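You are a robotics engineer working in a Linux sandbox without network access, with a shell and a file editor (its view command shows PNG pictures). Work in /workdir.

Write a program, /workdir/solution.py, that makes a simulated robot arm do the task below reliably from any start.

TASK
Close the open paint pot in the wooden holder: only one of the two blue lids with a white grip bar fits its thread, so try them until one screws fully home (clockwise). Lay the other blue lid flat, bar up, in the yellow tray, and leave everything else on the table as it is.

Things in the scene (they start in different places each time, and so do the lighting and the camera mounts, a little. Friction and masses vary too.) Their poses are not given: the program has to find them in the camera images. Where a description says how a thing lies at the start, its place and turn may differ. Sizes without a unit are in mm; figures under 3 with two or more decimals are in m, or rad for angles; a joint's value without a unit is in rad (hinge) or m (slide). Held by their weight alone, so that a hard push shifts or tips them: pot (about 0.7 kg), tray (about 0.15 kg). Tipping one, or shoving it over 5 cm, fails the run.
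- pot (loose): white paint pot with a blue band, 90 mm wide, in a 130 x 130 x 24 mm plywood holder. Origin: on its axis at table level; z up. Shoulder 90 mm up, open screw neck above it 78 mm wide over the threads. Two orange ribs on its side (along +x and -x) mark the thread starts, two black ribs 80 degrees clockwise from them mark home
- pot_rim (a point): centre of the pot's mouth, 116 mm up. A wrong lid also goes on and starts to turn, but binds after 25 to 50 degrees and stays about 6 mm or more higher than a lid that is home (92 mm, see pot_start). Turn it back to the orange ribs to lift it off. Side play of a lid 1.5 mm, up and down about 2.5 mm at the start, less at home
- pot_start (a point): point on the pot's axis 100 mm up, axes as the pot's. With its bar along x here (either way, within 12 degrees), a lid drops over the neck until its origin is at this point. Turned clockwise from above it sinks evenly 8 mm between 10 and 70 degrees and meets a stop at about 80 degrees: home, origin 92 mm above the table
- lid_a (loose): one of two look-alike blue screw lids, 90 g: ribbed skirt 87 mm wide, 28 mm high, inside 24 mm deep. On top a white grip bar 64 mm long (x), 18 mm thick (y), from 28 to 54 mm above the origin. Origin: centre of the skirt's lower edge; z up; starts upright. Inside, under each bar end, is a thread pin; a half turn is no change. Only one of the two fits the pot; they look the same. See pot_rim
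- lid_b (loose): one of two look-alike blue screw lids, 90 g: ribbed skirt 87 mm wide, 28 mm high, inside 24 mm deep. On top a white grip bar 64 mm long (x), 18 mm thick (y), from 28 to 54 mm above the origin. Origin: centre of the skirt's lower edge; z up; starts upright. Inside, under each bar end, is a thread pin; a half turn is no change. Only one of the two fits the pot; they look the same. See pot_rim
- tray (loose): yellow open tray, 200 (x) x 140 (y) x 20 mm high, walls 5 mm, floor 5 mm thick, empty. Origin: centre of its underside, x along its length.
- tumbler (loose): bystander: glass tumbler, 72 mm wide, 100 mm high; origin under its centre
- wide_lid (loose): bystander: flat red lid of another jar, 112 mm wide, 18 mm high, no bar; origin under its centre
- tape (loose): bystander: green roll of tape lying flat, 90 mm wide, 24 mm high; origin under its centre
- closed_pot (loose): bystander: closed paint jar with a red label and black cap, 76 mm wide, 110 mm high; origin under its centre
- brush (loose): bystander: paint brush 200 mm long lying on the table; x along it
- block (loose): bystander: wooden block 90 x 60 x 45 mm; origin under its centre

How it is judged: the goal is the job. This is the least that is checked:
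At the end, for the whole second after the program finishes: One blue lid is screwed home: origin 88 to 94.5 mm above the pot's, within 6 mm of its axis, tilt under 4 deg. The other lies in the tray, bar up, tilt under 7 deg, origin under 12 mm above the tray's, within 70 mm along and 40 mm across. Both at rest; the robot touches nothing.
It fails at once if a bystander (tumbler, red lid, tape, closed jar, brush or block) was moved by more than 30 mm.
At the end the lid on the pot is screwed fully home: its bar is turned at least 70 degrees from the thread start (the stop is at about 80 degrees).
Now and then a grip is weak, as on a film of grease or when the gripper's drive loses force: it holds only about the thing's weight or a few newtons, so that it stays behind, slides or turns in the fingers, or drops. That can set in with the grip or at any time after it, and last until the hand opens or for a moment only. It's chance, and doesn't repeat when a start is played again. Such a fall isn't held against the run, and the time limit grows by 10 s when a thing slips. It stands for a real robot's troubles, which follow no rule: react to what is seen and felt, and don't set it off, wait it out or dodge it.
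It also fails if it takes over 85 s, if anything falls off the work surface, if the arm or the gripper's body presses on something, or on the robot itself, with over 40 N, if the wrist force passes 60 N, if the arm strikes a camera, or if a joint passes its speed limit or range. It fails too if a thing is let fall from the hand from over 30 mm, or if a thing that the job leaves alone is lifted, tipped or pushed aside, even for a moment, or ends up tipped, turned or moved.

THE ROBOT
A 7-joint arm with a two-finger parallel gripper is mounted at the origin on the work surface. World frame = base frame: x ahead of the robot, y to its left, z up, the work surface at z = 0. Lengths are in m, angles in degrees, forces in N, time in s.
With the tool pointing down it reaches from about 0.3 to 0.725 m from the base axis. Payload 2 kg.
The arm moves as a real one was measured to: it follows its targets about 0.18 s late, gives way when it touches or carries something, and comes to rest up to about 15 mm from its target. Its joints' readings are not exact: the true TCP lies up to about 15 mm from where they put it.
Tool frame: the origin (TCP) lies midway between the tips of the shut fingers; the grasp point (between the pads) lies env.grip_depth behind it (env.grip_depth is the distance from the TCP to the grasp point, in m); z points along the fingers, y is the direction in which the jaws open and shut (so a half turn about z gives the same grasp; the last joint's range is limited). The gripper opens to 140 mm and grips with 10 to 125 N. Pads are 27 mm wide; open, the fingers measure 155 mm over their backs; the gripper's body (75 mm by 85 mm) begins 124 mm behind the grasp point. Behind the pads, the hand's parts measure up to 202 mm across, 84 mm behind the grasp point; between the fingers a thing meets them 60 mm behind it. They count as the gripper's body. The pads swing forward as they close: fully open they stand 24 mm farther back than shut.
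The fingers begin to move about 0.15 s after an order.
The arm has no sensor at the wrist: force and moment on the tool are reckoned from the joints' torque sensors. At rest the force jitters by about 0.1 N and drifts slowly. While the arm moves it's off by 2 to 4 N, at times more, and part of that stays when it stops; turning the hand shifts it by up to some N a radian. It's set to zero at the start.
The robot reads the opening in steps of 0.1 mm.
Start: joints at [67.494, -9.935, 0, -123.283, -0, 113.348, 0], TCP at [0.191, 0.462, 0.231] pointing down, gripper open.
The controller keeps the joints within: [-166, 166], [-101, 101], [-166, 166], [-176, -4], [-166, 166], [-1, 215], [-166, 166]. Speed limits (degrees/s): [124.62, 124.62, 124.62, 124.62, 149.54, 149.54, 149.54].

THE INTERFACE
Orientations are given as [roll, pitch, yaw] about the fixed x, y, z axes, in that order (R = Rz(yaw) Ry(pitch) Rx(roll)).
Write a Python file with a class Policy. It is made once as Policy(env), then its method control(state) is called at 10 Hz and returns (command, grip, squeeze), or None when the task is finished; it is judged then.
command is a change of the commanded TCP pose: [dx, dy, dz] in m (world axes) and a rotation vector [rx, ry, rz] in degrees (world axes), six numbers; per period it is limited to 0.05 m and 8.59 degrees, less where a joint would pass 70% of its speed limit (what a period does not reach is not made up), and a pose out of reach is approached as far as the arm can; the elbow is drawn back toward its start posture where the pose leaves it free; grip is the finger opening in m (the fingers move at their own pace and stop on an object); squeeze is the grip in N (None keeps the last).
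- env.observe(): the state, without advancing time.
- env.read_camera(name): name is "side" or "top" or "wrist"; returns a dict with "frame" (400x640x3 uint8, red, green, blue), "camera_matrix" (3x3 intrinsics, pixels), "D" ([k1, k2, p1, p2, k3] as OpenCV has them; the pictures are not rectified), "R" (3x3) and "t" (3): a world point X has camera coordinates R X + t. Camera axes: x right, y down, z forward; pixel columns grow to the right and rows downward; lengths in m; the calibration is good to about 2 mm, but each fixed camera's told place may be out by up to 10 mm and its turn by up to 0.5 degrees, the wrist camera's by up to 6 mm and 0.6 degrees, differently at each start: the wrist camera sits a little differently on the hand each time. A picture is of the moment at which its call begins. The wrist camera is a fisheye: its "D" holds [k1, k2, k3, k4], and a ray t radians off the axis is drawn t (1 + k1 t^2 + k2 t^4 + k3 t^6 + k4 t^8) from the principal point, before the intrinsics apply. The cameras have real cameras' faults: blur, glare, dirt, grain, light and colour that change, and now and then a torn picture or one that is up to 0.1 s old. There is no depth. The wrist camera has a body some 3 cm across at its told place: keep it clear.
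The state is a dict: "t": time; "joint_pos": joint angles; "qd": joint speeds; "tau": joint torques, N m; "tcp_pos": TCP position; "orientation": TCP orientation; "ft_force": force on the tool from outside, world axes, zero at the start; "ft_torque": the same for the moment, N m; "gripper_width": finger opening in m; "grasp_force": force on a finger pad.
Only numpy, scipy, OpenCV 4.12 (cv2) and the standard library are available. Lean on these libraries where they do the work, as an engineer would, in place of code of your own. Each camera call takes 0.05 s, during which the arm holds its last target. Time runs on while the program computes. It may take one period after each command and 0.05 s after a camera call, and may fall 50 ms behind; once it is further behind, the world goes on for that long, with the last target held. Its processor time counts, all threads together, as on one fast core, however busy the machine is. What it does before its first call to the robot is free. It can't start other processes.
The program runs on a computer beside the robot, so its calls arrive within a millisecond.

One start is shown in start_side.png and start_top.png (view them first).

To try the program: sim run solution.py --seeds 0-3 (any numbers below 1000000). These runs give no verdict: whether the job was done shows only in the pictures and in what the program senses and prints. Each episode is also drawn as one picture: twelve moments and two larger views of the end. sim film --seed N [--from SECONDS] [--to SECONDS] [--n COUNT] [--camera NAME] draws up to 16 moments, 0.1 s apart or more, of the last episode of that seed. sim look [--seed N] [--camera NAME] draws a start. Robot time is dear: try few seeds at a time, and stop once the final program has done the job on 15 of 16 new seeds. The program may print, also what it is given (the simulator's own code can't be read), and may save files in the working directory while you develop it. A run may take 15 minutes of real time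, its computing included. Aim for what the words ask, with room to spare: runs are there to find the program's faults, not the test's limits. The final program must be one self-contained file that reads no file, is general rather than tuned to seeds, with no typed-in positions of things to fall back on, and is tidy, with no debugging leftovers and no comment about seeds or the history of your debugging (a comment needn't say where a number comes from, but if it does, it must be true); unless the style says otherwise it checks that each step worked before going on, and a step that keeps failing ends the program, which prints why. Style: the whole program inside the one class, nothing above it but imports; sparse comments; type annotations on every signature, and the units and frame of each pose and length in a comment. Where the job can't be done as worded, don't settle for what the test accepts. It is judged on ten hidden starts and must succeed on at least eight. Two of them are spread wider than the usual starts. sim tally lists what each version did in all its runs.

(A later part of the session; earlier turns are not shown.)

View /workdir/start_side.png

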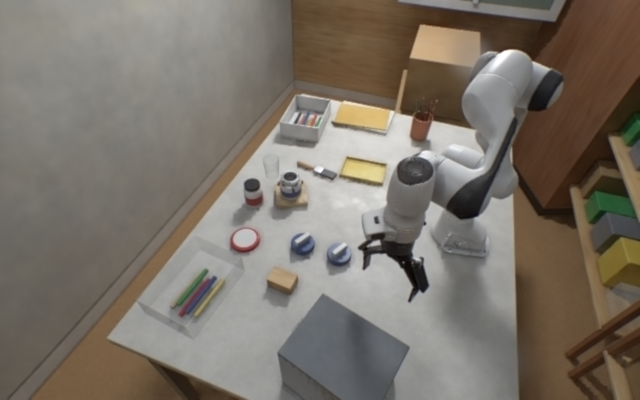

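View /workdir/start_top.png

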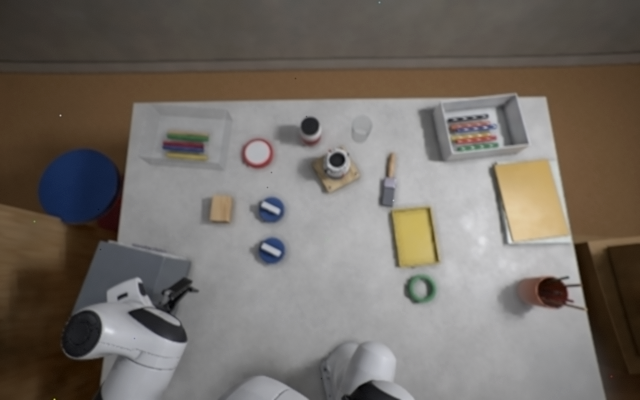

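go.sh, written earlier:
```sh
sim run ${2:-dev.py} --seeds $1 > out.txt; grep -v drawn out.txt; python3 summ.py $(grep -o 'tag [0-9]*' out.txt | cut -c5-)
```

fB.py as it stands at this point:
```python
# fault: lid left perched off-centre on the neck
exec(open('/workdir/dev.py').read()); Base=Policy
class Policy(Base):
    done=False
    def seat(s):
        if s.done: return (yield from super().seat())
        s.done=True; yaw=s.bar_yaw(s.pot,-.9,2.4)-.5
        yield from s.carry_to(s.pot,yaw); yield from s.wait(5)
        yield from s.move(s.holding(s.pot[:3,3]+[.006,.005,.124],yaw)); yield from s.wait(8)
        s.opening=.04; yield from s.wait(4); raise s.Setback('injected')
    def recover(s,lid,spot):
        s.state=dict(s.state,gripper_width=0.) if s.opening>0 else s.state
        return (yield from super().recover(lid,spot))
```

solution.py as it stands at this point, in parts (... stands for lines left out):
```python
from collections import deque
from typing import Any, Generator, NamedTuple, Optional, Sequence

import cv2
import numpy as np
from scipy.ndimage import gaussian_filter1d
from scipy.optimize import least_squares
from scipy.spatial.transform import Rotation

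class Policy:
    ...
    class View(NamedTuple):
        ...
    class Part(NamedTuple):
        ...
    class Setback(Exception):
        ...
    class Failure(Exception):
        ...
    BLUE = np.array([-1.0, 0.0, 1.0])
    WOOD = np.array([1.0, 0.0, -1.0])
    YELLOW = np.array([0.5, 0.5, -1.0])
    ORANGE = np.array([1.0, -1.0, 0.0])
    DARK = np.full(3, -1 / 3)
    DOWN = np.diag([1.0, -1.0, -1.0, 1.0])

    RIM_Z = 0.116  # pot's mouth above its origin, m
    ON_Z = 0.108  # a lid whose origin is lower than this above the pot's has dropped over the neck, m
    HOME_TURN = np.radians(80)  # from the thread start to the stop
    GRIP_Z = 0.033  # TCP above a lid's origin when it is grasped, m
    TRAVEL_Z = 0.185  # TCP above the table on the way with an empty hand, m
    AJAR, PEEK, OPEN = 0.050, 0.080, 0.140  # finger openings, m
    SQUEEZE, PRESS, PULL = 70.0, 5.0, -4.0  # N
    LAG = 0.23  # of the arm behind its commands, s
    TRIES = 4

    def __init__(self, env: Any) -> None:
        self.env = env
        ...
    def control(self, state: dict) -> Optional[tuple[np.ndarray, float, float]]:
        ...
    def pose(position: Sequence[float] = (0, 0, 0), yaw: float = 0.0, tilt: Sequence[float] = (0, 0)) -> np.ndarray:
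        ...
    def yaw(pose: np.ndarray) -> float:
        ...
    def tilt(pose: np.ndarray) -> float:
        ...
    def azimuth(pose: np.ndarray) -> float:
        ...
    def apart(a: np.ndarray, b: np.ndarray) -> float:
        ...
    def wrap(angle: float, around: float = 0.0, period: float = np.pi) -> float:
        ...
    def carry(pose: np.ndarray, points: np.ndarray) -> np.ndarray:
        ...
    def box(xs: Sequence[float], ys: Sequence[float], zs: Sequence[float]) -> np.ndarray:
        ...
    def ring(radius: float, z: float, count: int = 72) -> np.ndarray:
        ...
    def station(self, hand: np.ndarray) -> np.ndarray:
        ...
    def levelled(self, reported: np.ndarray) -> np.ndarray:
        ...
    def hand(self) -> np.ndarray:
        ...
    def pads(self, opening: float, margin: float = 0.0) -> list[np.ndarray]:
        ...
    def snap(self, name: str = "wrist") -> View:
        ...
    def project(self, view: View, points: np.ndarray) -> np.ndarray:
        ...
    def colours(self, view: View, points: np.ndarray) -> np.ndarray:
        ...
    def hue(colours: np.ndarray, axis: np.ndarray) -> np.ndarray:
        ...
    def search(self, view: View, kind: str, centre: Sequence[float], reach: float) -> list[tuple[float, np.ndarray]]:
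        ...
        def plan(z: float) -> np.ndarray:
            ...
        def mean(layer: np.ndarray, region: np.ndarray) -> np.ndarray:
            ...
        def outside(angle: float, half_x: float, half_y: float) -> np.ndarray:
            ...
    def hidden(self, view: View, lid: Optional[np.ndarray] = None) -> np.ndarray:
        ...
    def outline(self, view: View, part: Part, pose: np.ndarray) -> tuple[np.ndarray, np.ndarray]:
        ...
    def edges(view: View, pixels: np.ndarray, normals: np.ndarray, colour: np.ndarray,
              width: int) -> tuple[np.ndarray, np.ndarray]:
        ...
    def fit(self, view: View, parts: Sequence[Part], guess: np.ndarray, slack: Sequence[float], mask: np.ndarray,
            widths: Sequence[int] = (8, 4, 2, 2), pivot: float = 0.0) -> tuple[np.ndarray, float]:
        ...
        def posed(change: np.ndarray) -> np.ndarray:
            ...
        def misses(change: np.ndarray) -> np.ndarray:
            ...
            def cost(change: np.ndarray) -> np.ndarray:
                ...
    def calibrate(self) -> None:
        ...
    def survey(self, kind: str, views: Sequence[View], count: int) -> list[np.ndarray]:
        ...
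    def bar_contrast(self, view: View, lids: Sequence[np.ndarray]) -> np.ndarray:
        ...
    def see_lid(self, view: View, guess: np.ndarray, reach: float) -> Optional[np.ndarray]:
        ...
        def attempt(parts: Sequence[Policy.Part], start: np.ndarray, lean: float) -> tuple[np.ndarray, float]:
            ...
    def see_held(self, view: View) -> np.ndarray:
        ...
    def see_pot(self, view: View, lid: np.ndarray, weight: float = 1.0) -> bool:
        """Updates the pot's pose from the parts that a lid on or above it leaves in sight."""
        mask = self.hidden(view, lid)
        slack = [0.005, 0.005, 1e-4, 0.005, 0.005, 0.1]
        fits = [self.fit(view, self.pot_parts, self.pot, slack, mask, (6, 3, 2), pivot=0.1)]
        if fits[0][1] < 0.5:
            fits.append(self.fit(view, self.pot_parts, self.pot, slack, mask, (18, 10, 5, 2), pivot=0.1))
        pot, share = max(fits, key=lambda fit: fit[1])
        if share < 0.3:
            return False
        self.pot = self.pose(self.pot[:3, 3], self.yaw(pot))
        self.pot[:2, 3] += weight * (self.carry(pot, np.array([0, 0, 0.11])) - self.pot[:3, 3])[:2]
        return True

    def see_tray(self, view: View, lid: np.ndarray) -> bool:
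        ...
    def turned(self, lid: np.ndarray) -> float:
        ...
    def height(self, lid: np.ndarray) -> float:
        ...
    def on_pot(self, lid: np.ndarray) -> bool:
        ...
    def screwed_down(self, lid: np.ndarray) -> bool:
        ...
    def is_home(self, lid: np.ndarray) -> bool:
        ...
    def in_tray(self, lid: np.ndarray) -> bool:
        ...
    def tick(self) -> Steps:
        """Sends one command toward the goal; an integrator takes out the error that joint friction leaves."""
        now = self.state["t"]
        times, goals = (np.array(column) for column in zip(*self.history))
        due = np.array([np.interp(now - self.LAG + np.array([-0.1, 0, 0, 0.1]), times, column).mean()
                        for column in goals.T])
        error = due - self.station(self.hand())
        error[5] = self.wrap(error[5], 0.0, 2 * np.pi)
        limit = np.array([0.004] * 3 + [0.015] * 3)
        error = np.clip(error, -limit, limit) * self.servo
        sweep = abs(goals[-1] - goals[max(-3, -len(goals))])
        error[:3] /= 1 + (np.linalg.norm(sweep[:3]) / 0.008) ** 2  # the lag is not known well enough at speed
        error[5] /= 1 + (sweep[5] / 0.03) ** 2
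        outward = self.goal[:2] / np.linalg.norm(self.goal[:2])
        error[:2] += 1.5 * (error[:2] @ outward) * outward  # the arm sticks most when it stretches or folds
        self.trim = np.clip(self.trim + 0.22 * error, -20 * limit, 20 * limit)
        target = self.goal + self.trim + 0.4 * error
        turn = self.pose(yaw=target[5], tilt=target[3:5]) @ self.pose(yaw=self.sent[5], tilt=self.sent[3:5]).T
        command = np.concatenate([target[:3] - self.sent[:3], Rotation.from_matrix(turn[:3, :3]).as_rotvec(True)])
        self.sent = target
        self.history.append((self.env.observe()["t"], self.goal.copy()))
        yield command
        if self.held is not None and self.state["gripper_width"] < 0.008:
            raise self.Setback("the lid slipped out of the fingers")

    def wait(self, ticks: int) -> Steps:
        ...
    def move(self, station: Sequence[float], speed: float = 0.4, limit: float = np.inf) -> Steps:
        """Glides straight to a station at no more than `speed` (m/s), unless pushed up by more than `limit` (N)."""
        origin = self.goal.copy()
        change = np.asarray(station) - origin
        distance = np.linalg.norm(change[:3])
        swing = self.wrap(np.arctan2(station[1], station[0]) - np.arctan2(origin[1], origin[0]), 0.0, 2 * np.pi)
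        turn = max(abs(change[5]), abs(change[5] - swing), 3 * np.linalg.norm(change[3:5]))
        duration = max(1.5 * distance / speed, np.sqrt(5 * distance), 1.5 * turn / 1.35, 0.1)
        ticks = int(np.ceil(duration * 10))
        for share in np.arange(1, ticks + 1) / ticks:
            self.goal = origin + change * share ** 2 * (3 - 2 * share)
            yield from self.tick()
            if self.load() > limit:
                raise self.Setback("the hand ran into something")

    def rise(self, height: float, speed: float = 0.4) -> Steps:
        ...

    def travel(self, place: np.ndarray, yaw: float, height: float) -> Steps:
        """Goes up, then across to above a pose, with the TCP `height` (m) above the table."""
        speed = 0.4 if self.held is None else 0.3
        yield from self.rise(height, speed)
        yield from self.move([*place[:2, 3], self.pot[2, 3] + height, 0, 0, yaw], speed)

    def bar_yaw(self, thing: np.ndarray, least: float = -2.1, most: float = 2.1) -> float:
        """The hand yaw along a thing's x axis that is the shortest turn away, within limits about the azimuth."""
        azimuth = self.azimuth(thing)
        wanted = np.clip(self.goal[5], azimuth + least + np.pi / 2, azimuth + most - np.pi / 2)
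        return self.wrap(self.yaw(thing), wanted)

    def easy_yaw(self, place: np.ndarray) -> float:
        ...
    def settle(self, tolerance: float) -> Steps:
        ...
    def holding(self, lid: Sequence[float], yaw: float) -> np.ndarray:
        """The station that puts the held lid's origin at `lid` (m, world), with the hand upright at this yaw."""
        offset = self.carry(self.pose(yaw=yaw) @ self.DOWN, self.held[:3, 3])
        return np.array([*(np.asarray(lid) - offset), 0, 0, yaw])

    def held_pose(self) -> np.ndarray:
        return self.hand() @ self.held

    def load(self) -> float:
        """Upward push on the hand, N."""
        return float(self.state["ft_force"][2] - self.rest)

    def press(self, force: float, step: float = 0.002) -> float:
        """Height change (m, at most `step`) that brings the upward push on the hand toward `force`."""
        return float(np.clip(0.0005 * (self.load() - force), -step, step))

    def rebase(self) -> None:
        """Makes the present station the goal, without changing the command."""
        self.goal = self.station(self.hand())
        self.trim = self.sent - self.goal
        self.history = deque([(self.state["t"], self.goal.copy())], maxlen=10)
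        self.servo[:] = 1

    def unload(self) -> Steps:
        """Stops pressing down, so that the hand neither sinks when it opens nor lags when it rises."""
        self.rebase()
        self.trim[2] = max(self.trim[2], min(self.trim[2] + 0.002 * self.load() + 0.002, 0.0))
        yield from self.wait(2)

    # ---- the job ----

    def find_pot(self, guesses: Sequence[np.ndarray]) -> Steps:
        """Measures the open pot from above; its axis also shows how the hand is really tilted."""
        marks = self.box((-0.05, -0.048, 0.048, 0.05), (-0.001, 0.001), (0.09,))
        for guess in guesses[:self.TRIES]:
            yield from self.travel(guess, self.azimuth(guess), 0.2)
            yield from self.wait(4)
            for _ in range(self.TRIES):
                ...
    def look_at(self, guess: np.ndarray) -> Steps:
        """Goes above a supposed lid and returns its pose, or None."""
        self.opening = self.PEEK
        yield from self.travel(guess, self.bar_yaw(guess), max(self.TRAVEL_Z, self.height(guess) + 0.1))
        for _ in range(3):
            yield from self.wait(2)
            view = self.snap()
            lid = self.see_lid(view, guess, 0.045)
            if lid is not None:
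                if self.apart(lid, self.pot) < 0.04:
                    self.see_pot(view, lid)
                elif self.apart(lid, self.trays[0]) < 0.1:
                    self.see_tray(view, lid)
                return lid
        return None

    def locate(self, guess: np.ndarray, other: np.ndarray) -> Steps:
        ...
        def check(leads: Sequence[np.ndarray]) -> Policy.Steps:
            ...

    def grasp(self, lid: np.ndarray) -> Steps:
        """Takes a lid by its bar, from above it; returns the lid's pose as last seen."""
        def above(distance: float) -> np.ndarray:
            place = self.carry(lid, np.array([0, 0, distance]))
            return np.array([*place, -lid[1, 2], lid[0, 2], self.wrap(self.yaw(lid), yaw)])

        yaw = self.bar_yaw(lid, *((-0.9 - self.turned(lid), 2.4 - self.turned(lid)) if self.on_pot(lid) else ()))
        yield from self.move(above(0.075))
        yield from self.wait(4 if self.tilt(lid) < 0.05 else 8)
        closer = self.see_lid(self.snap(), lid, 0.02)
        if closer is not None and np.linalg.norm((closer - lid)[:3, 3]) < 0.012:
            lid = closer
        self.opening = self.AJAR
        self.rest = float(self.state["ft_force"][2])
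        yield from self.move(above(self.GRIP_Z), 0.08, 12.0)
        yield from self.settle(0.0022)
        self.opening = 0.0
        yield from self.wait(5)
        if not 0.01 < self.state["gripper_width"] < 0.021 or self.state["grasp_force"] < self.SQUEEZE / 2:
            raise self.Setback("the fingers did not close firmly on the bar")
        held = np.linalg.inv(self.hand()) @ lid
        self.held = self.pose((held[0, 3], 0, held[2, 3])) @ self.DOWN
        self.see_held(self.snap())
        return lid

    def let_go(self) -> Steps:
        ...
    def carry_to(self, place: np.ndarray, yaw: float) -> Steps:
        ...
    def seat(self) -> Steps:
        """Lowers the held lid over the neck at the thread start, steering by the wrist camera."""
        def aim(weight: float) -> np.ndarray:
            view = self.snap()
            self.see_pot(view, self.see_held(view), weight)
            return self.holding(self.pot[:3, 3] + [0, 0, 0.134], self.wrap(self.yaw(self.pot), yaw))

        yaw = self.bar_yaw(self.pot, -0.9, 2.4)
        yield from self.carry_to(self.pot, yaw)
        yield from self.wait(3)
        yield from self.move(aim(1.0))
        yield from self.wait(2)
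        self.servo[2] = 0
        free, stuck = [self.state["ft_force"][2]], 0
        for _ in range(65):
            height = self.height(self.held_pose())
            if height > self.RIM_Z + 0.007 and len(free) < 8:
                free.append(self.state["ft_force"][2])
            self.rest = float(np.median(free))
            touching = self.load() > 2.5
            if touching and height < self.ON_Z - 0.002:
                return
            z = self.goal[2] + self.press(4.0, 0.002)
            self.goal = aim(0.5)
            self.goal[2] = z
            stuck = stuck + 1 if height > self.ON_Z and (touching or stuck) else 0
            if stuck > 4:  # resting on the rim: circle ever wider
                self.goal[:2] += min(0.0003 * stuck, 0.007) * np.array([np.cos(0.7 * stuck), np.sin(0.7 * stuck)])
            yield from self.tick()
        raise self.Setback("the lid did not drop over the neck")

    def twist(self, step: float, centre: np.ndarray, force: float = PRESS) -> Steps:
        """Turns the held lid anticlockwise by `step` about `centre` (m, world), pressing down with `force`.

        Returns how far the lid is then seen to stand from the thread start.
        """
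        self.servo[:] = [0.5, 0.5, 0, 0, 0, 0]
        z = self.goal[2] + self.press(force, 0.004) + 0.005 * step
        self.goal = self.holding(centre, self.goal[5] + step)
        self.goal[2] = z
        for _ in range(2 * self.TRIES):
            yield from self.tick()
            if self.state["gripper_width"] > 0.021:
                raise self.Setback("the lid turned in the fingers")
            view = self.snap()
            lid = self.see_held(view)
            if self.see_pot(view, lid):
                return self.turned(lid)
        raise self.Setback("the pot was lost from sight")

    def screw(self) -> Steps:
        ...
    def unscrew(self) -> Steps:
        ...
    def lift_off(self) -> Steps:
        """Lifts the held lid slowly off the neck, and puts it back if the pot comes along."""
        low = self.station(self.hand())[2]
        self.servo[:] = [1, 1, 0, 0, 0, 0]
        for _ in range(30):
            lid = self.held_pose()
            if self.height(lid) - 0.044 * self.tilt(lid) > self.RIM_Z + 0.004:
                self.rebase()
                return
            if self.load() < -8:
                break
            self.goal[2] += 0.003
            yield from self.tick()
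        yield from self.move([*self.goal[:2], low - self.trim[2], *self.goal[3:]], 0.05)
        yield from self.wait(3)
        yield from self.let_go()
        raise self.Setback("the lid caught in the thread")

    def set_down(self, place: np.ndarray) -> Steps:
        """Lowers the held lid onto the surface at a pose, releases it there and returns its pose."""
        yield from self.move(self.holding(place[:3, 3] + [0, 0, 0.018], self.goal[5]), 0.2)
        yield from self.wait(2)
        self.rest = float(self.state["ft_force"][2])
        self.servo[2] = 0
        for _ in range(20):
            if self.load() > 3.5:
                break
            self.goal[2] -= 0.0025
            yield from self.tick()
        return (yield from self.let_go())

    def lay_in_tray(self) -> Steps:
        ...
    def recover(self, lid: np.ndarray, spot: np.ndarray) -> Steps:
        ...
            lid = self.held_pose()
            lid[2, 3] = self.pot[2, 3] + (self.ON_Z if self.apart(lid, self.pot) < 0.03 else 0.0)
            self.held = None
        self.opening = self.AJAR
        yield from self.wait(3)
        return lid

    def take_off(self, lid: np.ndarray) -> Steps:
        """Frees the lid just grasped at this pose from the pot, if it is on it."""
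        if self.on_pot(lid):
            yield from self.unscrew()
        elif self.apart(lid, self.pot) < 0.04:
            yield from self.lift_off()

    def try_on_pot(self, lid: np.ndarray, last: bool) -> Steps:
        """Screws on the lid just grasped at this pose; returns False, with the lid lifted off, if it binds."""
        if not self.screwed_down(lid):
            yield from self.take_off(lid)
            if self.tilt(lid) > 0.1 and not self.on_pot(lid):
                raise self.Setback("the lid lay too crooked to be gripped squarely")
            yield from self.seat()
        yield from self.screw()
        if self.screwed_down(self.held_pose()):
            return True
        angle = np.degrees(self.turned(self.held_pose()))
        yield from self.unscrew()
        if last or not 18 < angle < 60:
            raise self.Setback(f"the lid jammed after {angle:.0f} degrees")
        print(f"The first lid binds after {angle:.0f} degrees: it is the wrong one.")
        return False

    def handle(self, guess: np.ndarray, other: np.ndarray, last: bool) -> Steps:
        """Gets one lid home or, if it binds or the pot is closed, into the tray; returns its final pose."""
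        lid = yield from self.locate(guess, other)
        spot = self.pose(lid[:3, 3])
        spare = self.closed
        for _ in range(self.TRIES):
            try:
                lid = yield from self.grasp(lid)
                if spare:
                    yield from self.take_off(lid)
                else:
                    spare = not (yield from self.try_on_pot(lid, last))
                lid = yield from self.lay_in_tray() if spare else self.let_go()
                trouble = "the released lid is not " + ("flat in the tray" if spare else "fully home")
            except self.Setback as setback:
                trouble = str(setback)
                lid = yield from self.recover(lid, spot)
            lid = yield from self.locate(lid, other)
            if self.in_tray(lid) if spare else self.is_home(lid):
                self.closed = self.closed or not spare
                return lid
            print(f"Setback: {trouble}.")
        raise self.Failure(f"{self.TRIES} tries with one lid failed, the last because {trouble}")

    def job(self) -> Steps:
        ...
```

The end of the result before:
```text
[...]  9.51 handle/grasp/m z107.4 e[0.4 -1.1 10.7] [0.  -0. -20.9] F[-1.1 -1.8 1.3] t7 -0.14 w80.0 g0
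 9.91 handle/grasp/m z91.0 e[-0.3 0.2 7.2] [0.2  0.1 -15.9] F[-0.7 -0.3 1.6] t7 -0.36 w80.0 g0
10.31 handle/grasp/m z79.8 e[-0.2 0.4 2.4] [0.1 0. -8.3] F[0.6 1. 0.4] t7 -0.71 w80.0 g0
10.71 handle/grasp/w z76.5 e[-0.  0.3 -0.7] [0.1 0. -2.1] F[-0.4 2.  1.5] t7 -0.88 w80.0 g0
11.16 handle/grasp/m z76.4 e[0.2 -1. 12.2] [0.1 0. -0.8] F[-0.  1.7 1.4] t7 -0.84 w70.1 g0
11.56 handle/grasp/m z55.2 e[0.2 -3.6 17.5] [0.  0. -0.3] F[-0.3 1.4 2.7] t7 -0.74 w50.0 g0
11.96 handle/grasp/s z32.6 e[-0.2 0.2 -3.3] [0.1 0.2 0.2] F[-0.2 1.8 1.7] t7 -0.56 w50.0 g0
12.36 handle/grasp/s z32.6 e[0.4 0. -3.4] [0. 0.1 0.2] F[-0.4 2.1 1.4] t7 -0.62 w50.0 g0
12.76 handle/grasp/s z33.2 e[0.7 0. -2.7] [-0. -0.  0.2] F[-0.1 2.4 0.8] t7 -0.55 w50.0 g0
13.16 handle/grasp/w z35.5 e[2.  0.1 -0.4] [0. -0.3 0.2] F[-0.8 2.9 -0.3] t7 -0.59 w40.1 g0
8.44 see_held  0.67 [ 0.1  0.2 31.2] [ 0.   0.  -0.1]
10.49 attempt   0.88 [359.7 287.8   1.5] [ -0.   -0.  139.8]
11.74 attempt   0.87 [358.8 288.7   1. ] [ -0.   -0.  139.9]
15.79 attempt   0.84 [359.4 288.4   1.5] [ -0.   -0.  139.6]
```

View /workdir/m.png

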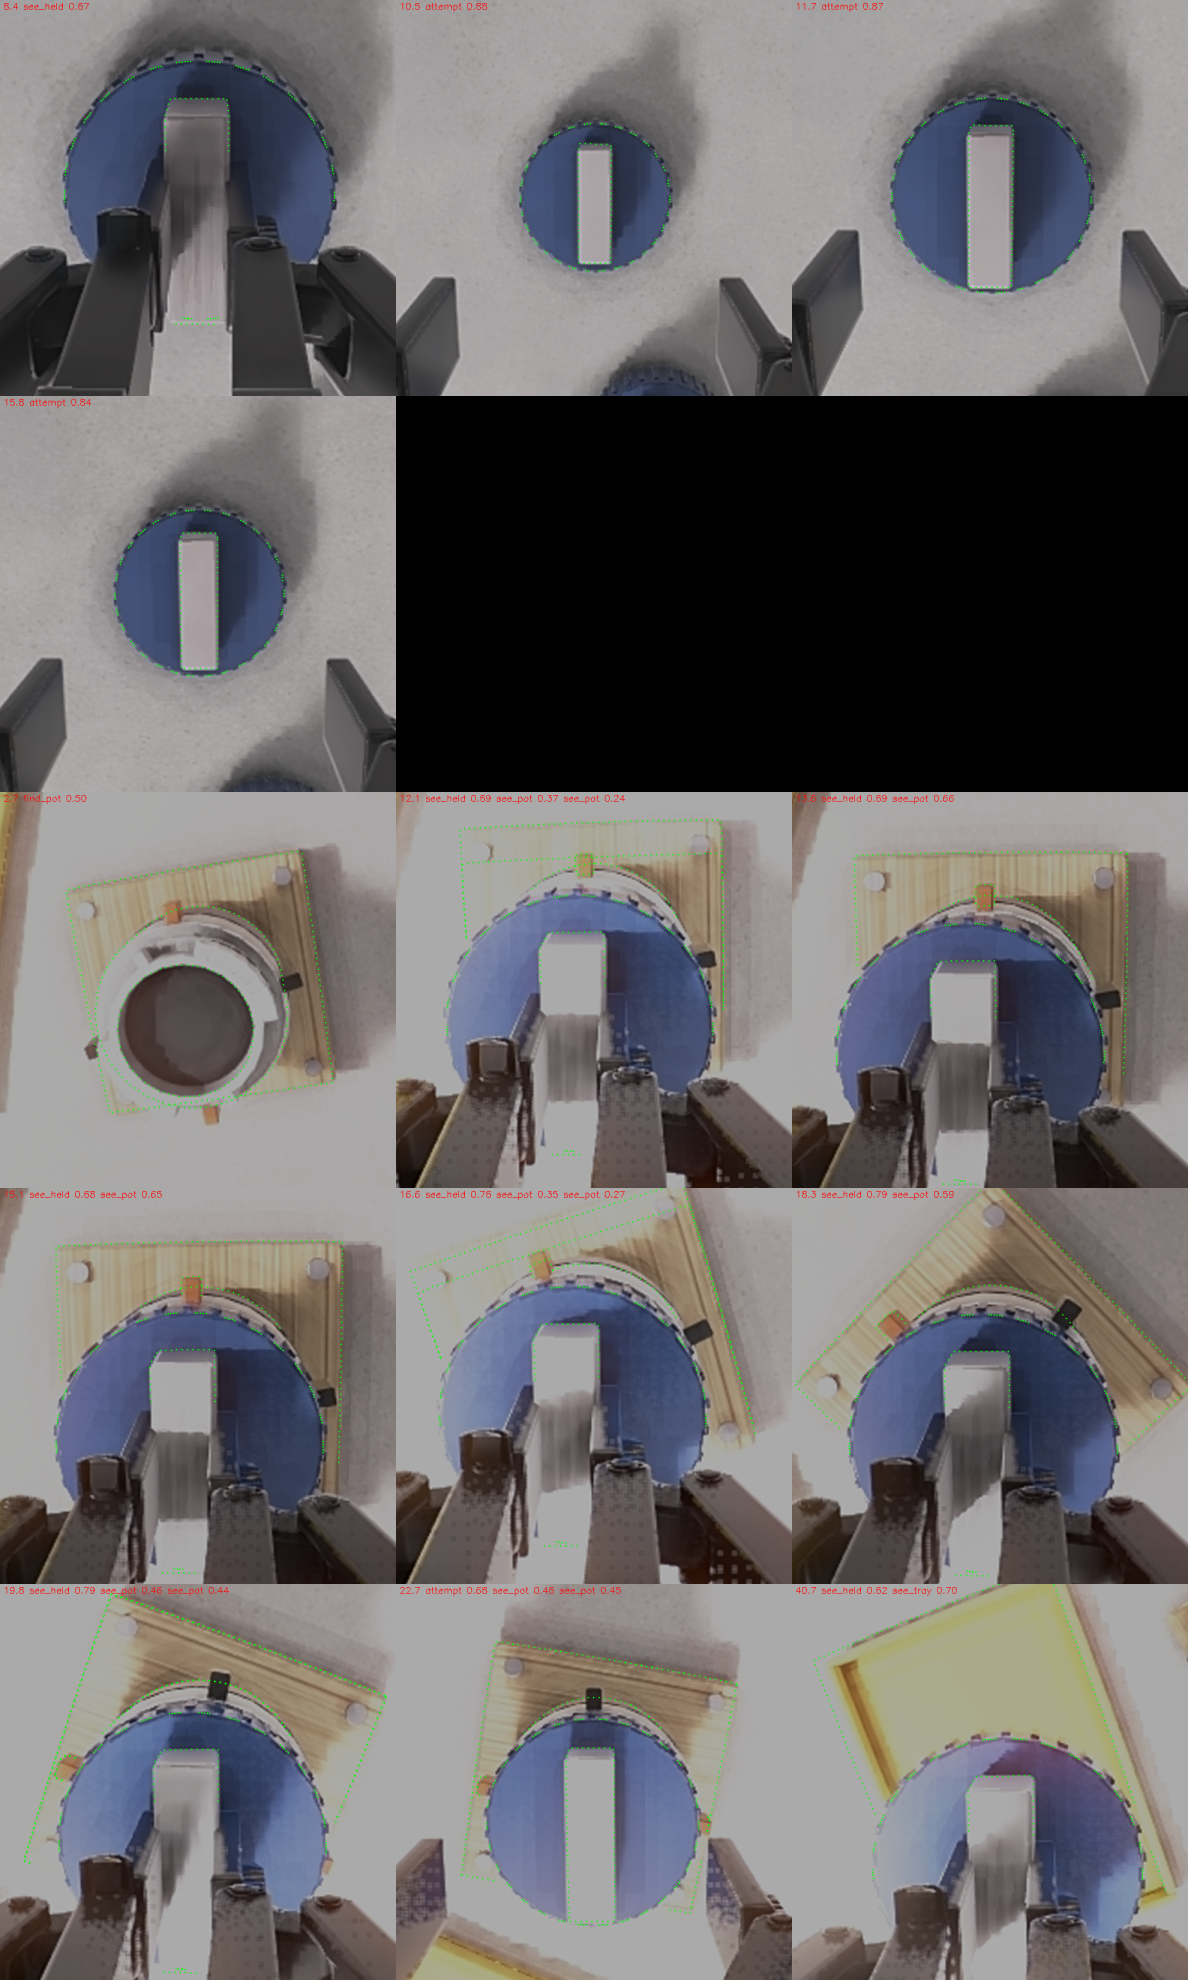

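```bash
cd /workdir; python3 - <<'E'
s=open('solution.py').read()
def rep(a,b):
    global s
    assert s.count(a)==1,a
    s=s.replace(a,b)
def cut(a,b,new):
    global s
    i=s.index(a); j=s.index(b,i) if b else len(s); s=s[:i]+new+s[j:]
cut("        fits = [self.fit(view, self.pot_parts, self.pot, slack","        if share < 0.3",'''        pot, share = self.fit(view, self.pot_parts, self.pot, slack, mask, (6, 3, 2), pivot=0.1)
        if share < 0.5:
            moved, moved_share = self.fit(view, self.pot_parts, self.pot, slack, mask, (18, 10, 5, 2), pivot=0.1)
            if moved_share > share + 0.1:
                pot, share = moved, moved_share
''')
rep('''            if self.load() > limit:
''','''            if self.load() > limit:
                yield from self.unload()
''')
cut("    def rebase(","    # ---- the job",'''    def unload(self) -> Steps:
        """Makes the resting hand's station the goal and stops pressing down, so that it does not sink when freed."""
        self.goal = self.station(self.hand())
        self.trim = self.sent - self.goal
        self.trim[2] = max(self.trim[2], min(self.trim[2] + 0.002 * self.load() + 0.002, 0.0))
        self.history = deque([(self.state["t"], self.goal.copy())], maxlen=10)
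        self.servo[:] = 1
        yield from self.wait(2)

''')
rep('''                self.rebase()
                return
''','''                self.servo[:] = 1
                return
''')
cut("        self.rebase()\n        if self.held is not None and","    def take_off",'''        self.servo[:] = 1
        if self.held is not None and self.state["gripper_width"] > self.EMPTY:
            with suppress(self.Setback):
                if self.on_pot(self.held_pose()):
                    return (yield from self.let_go())
                yield from self.carry_to(spot, self.easy_yaw(spot))
                return (yield from self.set_down(spot))
        if self.held is not None:
            lid = self.held_pose()
            lid[2, 3] = self.pot[2, 3] + (self.ON_Z if self.apart(lid, self.pot) < 0.03 else 0.0)
            self.held = None
        self.servo[:] = 1
        self.opening = self.AJAR
        yield from self.wait(3)
        return lid

''')
rep("from collections import deque\n","from collections import deque\nfrom contextlib import suppress\n")
rep('self.state["gripper_width"] < 0.008','self.state["gripper_width"] < self.EMPTY')
rep("AJAR, PEEK, OPEN = 0.050, 0.080, 0.140","EMPTY, AJAR, PEEK, OPEN = 0.008, 0.050, 0.080, 0.140")
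rep('''        if not 0.01 < self.state["gripper_width"] < 0.021 or self.state["grasp_force"] < self.SQUEEZE / 2:
''','''        if not self.firm():
''')
rep('''            if self.state["gripper_width"] > 0.021:
                raise self.Setback("the lid turned in the fingers")''','''            if not self.firm():
                raise self.Setback("the grip gave way while turning")''')
rep('''    def load(self)''','''    def firm(self) -> bool:
        """Whether the fingers are squeezing something as thick as the bar."""
        return self.EMPTY < self.state["gripper_width"] < 0.021 and self.state["grasp_force"] > self.SQUEEZE / 3

    def load(self)''')
rep('''        yaw = self.bar_yaw(lid, *((-0.9 - self.turned(lid), 2.4 - self.turned(lid)) if self.on_pot(lid) else ()))
''','''        if self.on_pot(lid):
            yaw = self.bar_yaw(lid, *(np.array(self.START_YAWS) - self.turned(lid)))
        else:
            yaw = self.bar_yaw(lid, -2.4, 2.4)
''')
rep("self.bar_yaw(self.pot, -0.9, 2.4)","self.bar_yaw(self.pot, *self.START_YAWS)")
rep("self.bar_yaw(guess)","self.bar_yaw(guess, -2.1, 2.1)")
rep("least: float = -2.1, most: float = 2.1","least: float, most: float")
rep("    GRIP_Z = ","    START_YAWS = (-0.9, 2.4)  # hand yaws about the azimuth from which the last joint can make that turn\n    GRIP_Z = ")
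rep("returns False, with the lid lifted off, if it binds.","returns False if it binds as the wrong lid does.")
rep('''        yield from self.unscrew()
        if last or not 18 < angle < 60:
''','''        if last or not 18 < angle < 60:
            yield from self.unscrew()
''')
rep('''                else:
                    spare = not (yield from self.try_on_pot(lid, last))
''','''                elif not (yield from self.try_on_pot(lid, last)):
                    spare = True
                    yield from self.unscrew()
''')
rep("        for _ in range(20):\n            if self.load() > 3.5","        for _ in range(30):\n            if self.load() > 3.5")
open('solution.py','w').write(s)
E
cat > fC.py <<'E'
# faults: lid left behind during the lift; grip lost at 68 degrees
exec(open('/workdir/dev.py').read()); Base=Policy
class Policy(Base):
    a=b=False
    def control(s,st):
        if not s.a and 'carry_to' in s.phase():
            s.a=True; s.n=5; s.opening=.03
        if getattr(s,'n',0):
            s.n-=1
            if s.n==0: s.opening=0.
        return super().control(st)
    def twist(s,*a):
        r=yield from super().twist(*a)
        if r>1.15 and not s.b: s.b=True; raise s.Setback('injected')
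        return r
E
bash go.sh 28-29 fC.py;  bash go.sh 30-37
```

```text
seed 28: ran (64.73 s, 2.73 s of it while the program computed)
  peaks (forces smoothed over 0.04 s; joint_speed as a share of its limit): {'wrist_N': 6.75, 'joint_speed': 0.51}
  printed:
    tag 026431956
    Setback: the lid slipped out of the fingers.
    The first lid binds after 34 degrees: it is the wrong one.
    Setback: injected.
    Done: one lid is screwed home and the other lies in the tray.
seed 29: ran (47.71 s, 0.86 s of it while the program computed)
  peaks (forces smoothed over 0.04 s; joint_speed as a share of its limit): {'wrist_N': 6.03, 'joint_speed': 0.49}
  printed:
    tag 202635808
    Setback: the lid slipped out of the fingers.
    Setback: injected.
    Done: one lid is screwed home and the other lies in the tray.
2 run
== 026431956 level [1.13 0.45 0.  ]
0.0 find_pot | 2.9 look_at | 4.8 grasp | 8.1 seat | 8.9 recover | 9.2 look_at | 9.9 grasp | 13.5 seat | 21.0 screw rel[ 0.6 -0.5 100. ] -0 pot153 | 24.1 unscrew rel[-1.4 0.8 99.1] 34 pot145 | 25.7 unscrew/lift_off rel[ 0.3 -0.9 110. ] 2 pot145 | 26.4 lay_in_tray rel[ 2.4  1.1 122.5] 1 pot145 | 28.6 lay_in_tray/set_down | 31.2 lay_in_tray/set_down/let_go | 31.8 look_at | 35.6 grasp | 38.8 seat | 47.0 screw rel[ 1.5 1.2 99.4] -0 pot145 | 51.3 recover/let_go rel[ 1.3 3. 91.5] 66 pot145 | 51.9 look_at | 52.8 grasp | 55.8 screw rel[ 0.8 1.5 92.5] 69 pot145 | 57.7 let_go rel[ 0.7 1.6 92.4] 80 pot138 | 58.4 look_at | 62.7 
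   {'calibrate': '1.00/1.00', 'find_pot': '0.72/0.72', 'attempt': '0.43/0.64', 'see_held': '0.36/0.57', 'see_pot': '0.28/0.45', 'see_tray': '0.91/0.92'}
== 202635808 level [1.12 1.54 0.  ]
0.0 find_pot | 2.8 look_at | 5.2 grasp | 8.3 seat | 9.1 recover | 9.4 look_at | 10.2 grasp | 13.4 seat | 20.5 screw rel[ -0.3  0.4 100.6] -1 pot14 | 24.8 recover/let_go rel[-0.3 -2. 92.5] 68 pot14 | 25.5 look_at | 26.4 grasp | 29.3 screw rel[ 0.4 -1.4 91.5] 71 pot14 | 30.8 let_go rel[ 0.9 -2.6 93.7] 80 pot9 | 31.4 look_at | 33.9 grasp | 37.3 lay_in_tray | 41.5 lay_in_tray/set_down | 44.3 lay_in_tray/set_down/let_go | 44.9 look_at | 46.2 
   {'calibrate': '1.00/1.00', 'find_pot': '0.69/0.69', 'attempt': '0.76/0.84', 'see_held': '0.56/0.68', 'see_pot': '0.42/0.66', 'see_tray': '0.67/0.76'}
seed 30: ran (50.51 s, 1.06 s of it while the program computed)
  peaks (forces smoothed over 0.04 s; joint_speed as a share of its limit): {'wrist_N': 8.47, 'joint_speed': 0.28}
  printed:
    tag 813243536
    The first lid binds after 35 degrees: it is the wrong one.
    Done: one lid is screwed home and the other lies in the tray.
seed 31: ran (38.54 s, 1.19 s of it while the program computed)
  peaks (forces smoothed over 0.04 s; joint_speed as a share of its limit): {'wrist_N': 6.29, 'joint_speed': 0.51}
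  printed:
    tag 822942863
    Done: one lid is screwed home and the other lies in the tray.
seed 32: ran (48.88 s, 0.83 s of it while the program computed)
  peaks (forces smoothed over 0.04 s; joint_speed as a share of its limit): {'wrist_N': 6.13, 'joint_speed': 0.52}
  printed:
    tag 343628859
    The first lid binds after 35 degrees: it is the wrong one.
    Done: one lid is screwed home and the other lies in the tray.
seed 33: ran (38.96 s, 1.01 s of it while the program computed)
  peaks (forces smoothed over 0.04 s; joint_speed as a share of its limit): {'wrist_N': 6.88, 'joint_speed': 0.41}
  printed:
    tag 864342467
    Done: one lid is screwed home and the other lies in the tray.
seed 34: ran (56.75 s, 0.95 s of it while the program computed)
  peaks (forces smoothed over 0.04 s; joint_speed as a share of its limit): {'wrist_N': 5.05, 'joint_speed': 0.45}
  printed:
    tag 080703845
    The first lid binds after 33 degrees: it is the wrong one.
    Setback: the lid slipped out of the fingers.
    Done: one lid is screwed home and the other lies in the tray.
seed 35: ran (50.56 s, 1.26 s of it while the program computed)
  peaks (forces smoothed over 0.04 s; joint_speed as a share of its limit): {'wrist_N': 7.56, 'joint_speed': 0.51}
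  printed:
    tag 733347566
    The first lid binds after 35 degrees: it is the wrong one.
    Done: one lid is screwed home and the other lies in the tray.
seed 36: ran (39.68 s, 0.88 s of it while the program computed)
  peaks (forces smoothed over 0.04 s; joint_speed as a share of its limit): {'wrist_N': 6.15, 'joint_speed': 0.43}
  printed:
    tag 001056651
    Done: one lid is screwed home and the other lies in the tray.
seed 37: ran (39.3 s, 0.9 s of it while the program computed)
  peaks (forces smoothed over 0.04 s; joint_speed as a share of its limit): {'wrist_N': 7.11, 'joint_speed': 0.44}
  printed:
    tag 490785762
    Done: one lid is screwed home and the other lies in the tray.
8 run
== 813243536 level [1.62 0.83 0.  ]
0.0 find_pot | 3.2 look_at | 6.0 grasp | 9.1 seat | 17.3 screw rel[-0.1 -0.1 97.6] 1 pot18 | 20.2 unscrew rel[ 1.5 -1. 96.8] 35 pot10 | 21.9 unscrew/lift_off rel[ 1.2  0.9 106.3] 2 pot10 | 22.6 lay_in_tray rel[ -3.3  1.9 121.1] 1 pot10 | 24.5 lay_in_tray/set_down | 27.0 lay_in_tray/set_down/let_go | 27.6 look_at | 31.4 grasp | 34.4 seat | 41.6 screw rel[ 0.5 0.7 99.3] 0 pot10 | 47.4 let_go rel[ 0. -2.9 91.7] 81 pot2 | 48.1 look_at | 49.0 
   {'calibrate': '1.00/1.00', 'find_pot': '0.69/0.69', 'attempt': '0.58/0.80', 'see_held': '0.41/0.67', 'see_pot': '0.57/0.80', 'see_tray': '0.95/0.96'}
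== 822942863 level [0.65 1.62 0.  ]
0.0 find_pot | 3.2 look_at | 5.2 grasp | 8.4 seat | 15.7 screw rel[ 0.5 -0.5 99.6] 1 pot9 | 21.3 let_go rel[ 0.4 -1.4 92. ] 81 pot4 | 22.0 look_at | 25.4 grasp | 28.7 lay_in_tray | 32.5 lay_in_tray/set_down | 35.1 lay_in_tray/set_down/let_go | 35.7 look_at | 37.0 
   {'calibrate': '1.00/1.00', 'find_pot': '0.60/0.60', 'attempt': '0.38/0.54', 'see_held': '0.33/0.52', 'see_pot': '0.45/0.57', 'see_tray': '0.95/0.96'}
== 343628859 level [1.42 1.39 0.  ]
0.0 find_pot | 3.2 look_at | 5.4 grasp | 8.4 seat | 15.5 screw rel[ 0.8 -0.1 98. ] 1 pot172 | 18.5 unscrew rel[-2.1 1. 96.8] 35 pot163 | 20.1 unscrew/lift_off rel[ -1.  -1.5 104.8] 3 pot163 | 20.9 lay_in_tray rel[ 3.4  0.2 121.3] 2 pot163 | 22.9 lay_in_tray/set_down | 25.3 lay_in_tray/set_down/let_go | 25.9 look_at | 29.7 grasp | 32.9 seat | 40.1 screw rel[-1.3 0.5 96.9] 0 pot163 | 45.8 let_go rel[-1.1 1.9 91. ] 81 pot157 | 46.4 look_at | 47.3 
   {'calibrate': '1.00/1.00', 'find_pot': '0.65/0.65', 'attempt': '0.79/0.85', 'see_held': '0.51/0.71', 'see_pot': '0.43/0.66', 'see_tray': '0.85/0.88'}
== 864342467 level [1.61 0.82 0.  ]
0.0 find_pot | 3.2 look_at | 5.5 grasp | 8.5 seat | 15.7 screw rel[ 0.2 -0.3 99.9] 0 pot171 | 21.4 let_go rel[-0.2 1.7 92.3] 80 pot167 | 22.0 look_at | 26.0 grasp | 28.9 lay_in_tray | 33.0 lay_in_tray/set_down | 35.5 lay_in_tray/set_down/let_go | 36.1 look_at | 37.3 
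   {'calibrate': '0.96/0.99', 'find_pot': '0.72/0.72', 'attempt': '0.73/0.82', 'see_held': '0.55/0.72', 'see_pot': '0.63/0.76', 'see_tray': '0.98/0.98'}
== 080703845 level [0.95 1.3  0.  ]
0.0 find_pot | 2.9 look_at | 5.3 grasp | 8.4 seat | 17.3 screw rel[ -0.3  0.5 100.2] 1 pot23 | 20.4 unscrew rel[ 1.9 -0.7 96.7] 33 pot14 | 22.0 unscrew/lift_off rel[ 0.2  1.7 107.9] 1 pot14 | 22.8 lay_in_tray rel[ -2.  1.7 123.4] 0 pot14 | 24.9 lay_in_tray/set_down | 27.4 lay_in_tray/set_down/let_go | 28.0 look_at | 31.8 grasp | 35.3 seat | 35.9 recover | 36.2 look_at | 37.2 grasp | 40.4 seat | 47.7 screw rel[ 0.1 -0.1 98.4] 1 pot14 | 53.5 let_go rel[ 0. -0.9 91.6] 79 pot8 | 54.2 look_at | 55.1 
   {'calibrate': '0.00/0.98', 'find_pot': '0.66/0.66', 'attempt': '0.71/0.80', 'see_held': '0.40/0.68', 'see_pot': '0.56/0.69', 'see_tray': '0.92/0.93'}
== 733347566 level [0.96 1.17 0.  ]
0.0 find_pot | 3.0 look_at | 5.0 grasp | 8.0 seat | 15.2 screw rel[ 0.2 -0.6 97.9] 0 pot47 | 18.4 unscrew rel[ 2.4 -1.3 96.1] 35 pot37 | 20.1 unscrew/lift_off rel[ 1.2  1.8 104.4] 2 pot37 | 21.0 lay_in_tray rel[ -1.  4.1 123.5] 0 pot37 | 23.0 lay_in_tray/set_down | 25.4 lay_in_tray/set_down/let_go | 26.0 look_at | 30.4 grasp | 33.7 seat | 41.5 screw rel[ 0.3 -0.4 98. ] -0 pot37 | 47.3 let_go rel[ 0.8 -2.2 91. ] 81 pot31 | 47.9 look_at | 48.8 
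   {'calibrate': '1.00/1.00', 'find_pot': '0.60/0.60', 'attempt': '0.48/0.61', 'see_held': '0.49/0.66', 'see_pot': '0.52/0.67', 'see_tray': '0.82/0.85'}
== 001056651 level [1.2  0.65 0.  ]
0.0 find_pot | 2.8 look_at | 5.4 grasp | 8.4 seat | 15.7 screw rel[ 0. -0.4 97. ] 1 pot7 | 21.5 let_go rel[ 0.4 -0.8 89.5] 80 pot1 | 22.2 look_at | 25.9 grasp | 29.2 lay_in_tray | 33.6 lay_in_tray/set_down | 36.4 lay_in_tray/set_down/let_go | 37.0 look_at | 38.2 
   {'calibrate': '1.00/1.00', 'find_pot': '0.76/0.76', 'attempt': '0.76/0.83', 'see_held': '0.45/0.65', 'see_pot': '0.56/0.76', 'see_tray': '0.84/0.88'}
== 490785762 level [0.53 0.67 0.  ]
0.0 find_pot | 2.9 look_at | 5.2 grasp | 8.3 seat | 16.5 screw rel[-0.1 -0.1 97.8] 0 pot27 | 22.3 let_go rel[ 0.6 -1.8 91.9] 80 pot21 | 23.0 look_at | 25.5 grasp | 28.7 lay_in_tray | 33.4 lay_in_tray/set_down | 36.0 lay_in_tray/set_down/let_go | 36.6 look_at | 37.8 
   {'calibrate': '1.00/1.00', 'find_pot': '0.68/0.68', 'attempt': '0.75/0.82', 'see_held': '0.57/0.70', 'see_pot': '0.49/0.72', 'see_tray': '0.81/0.83'}
```

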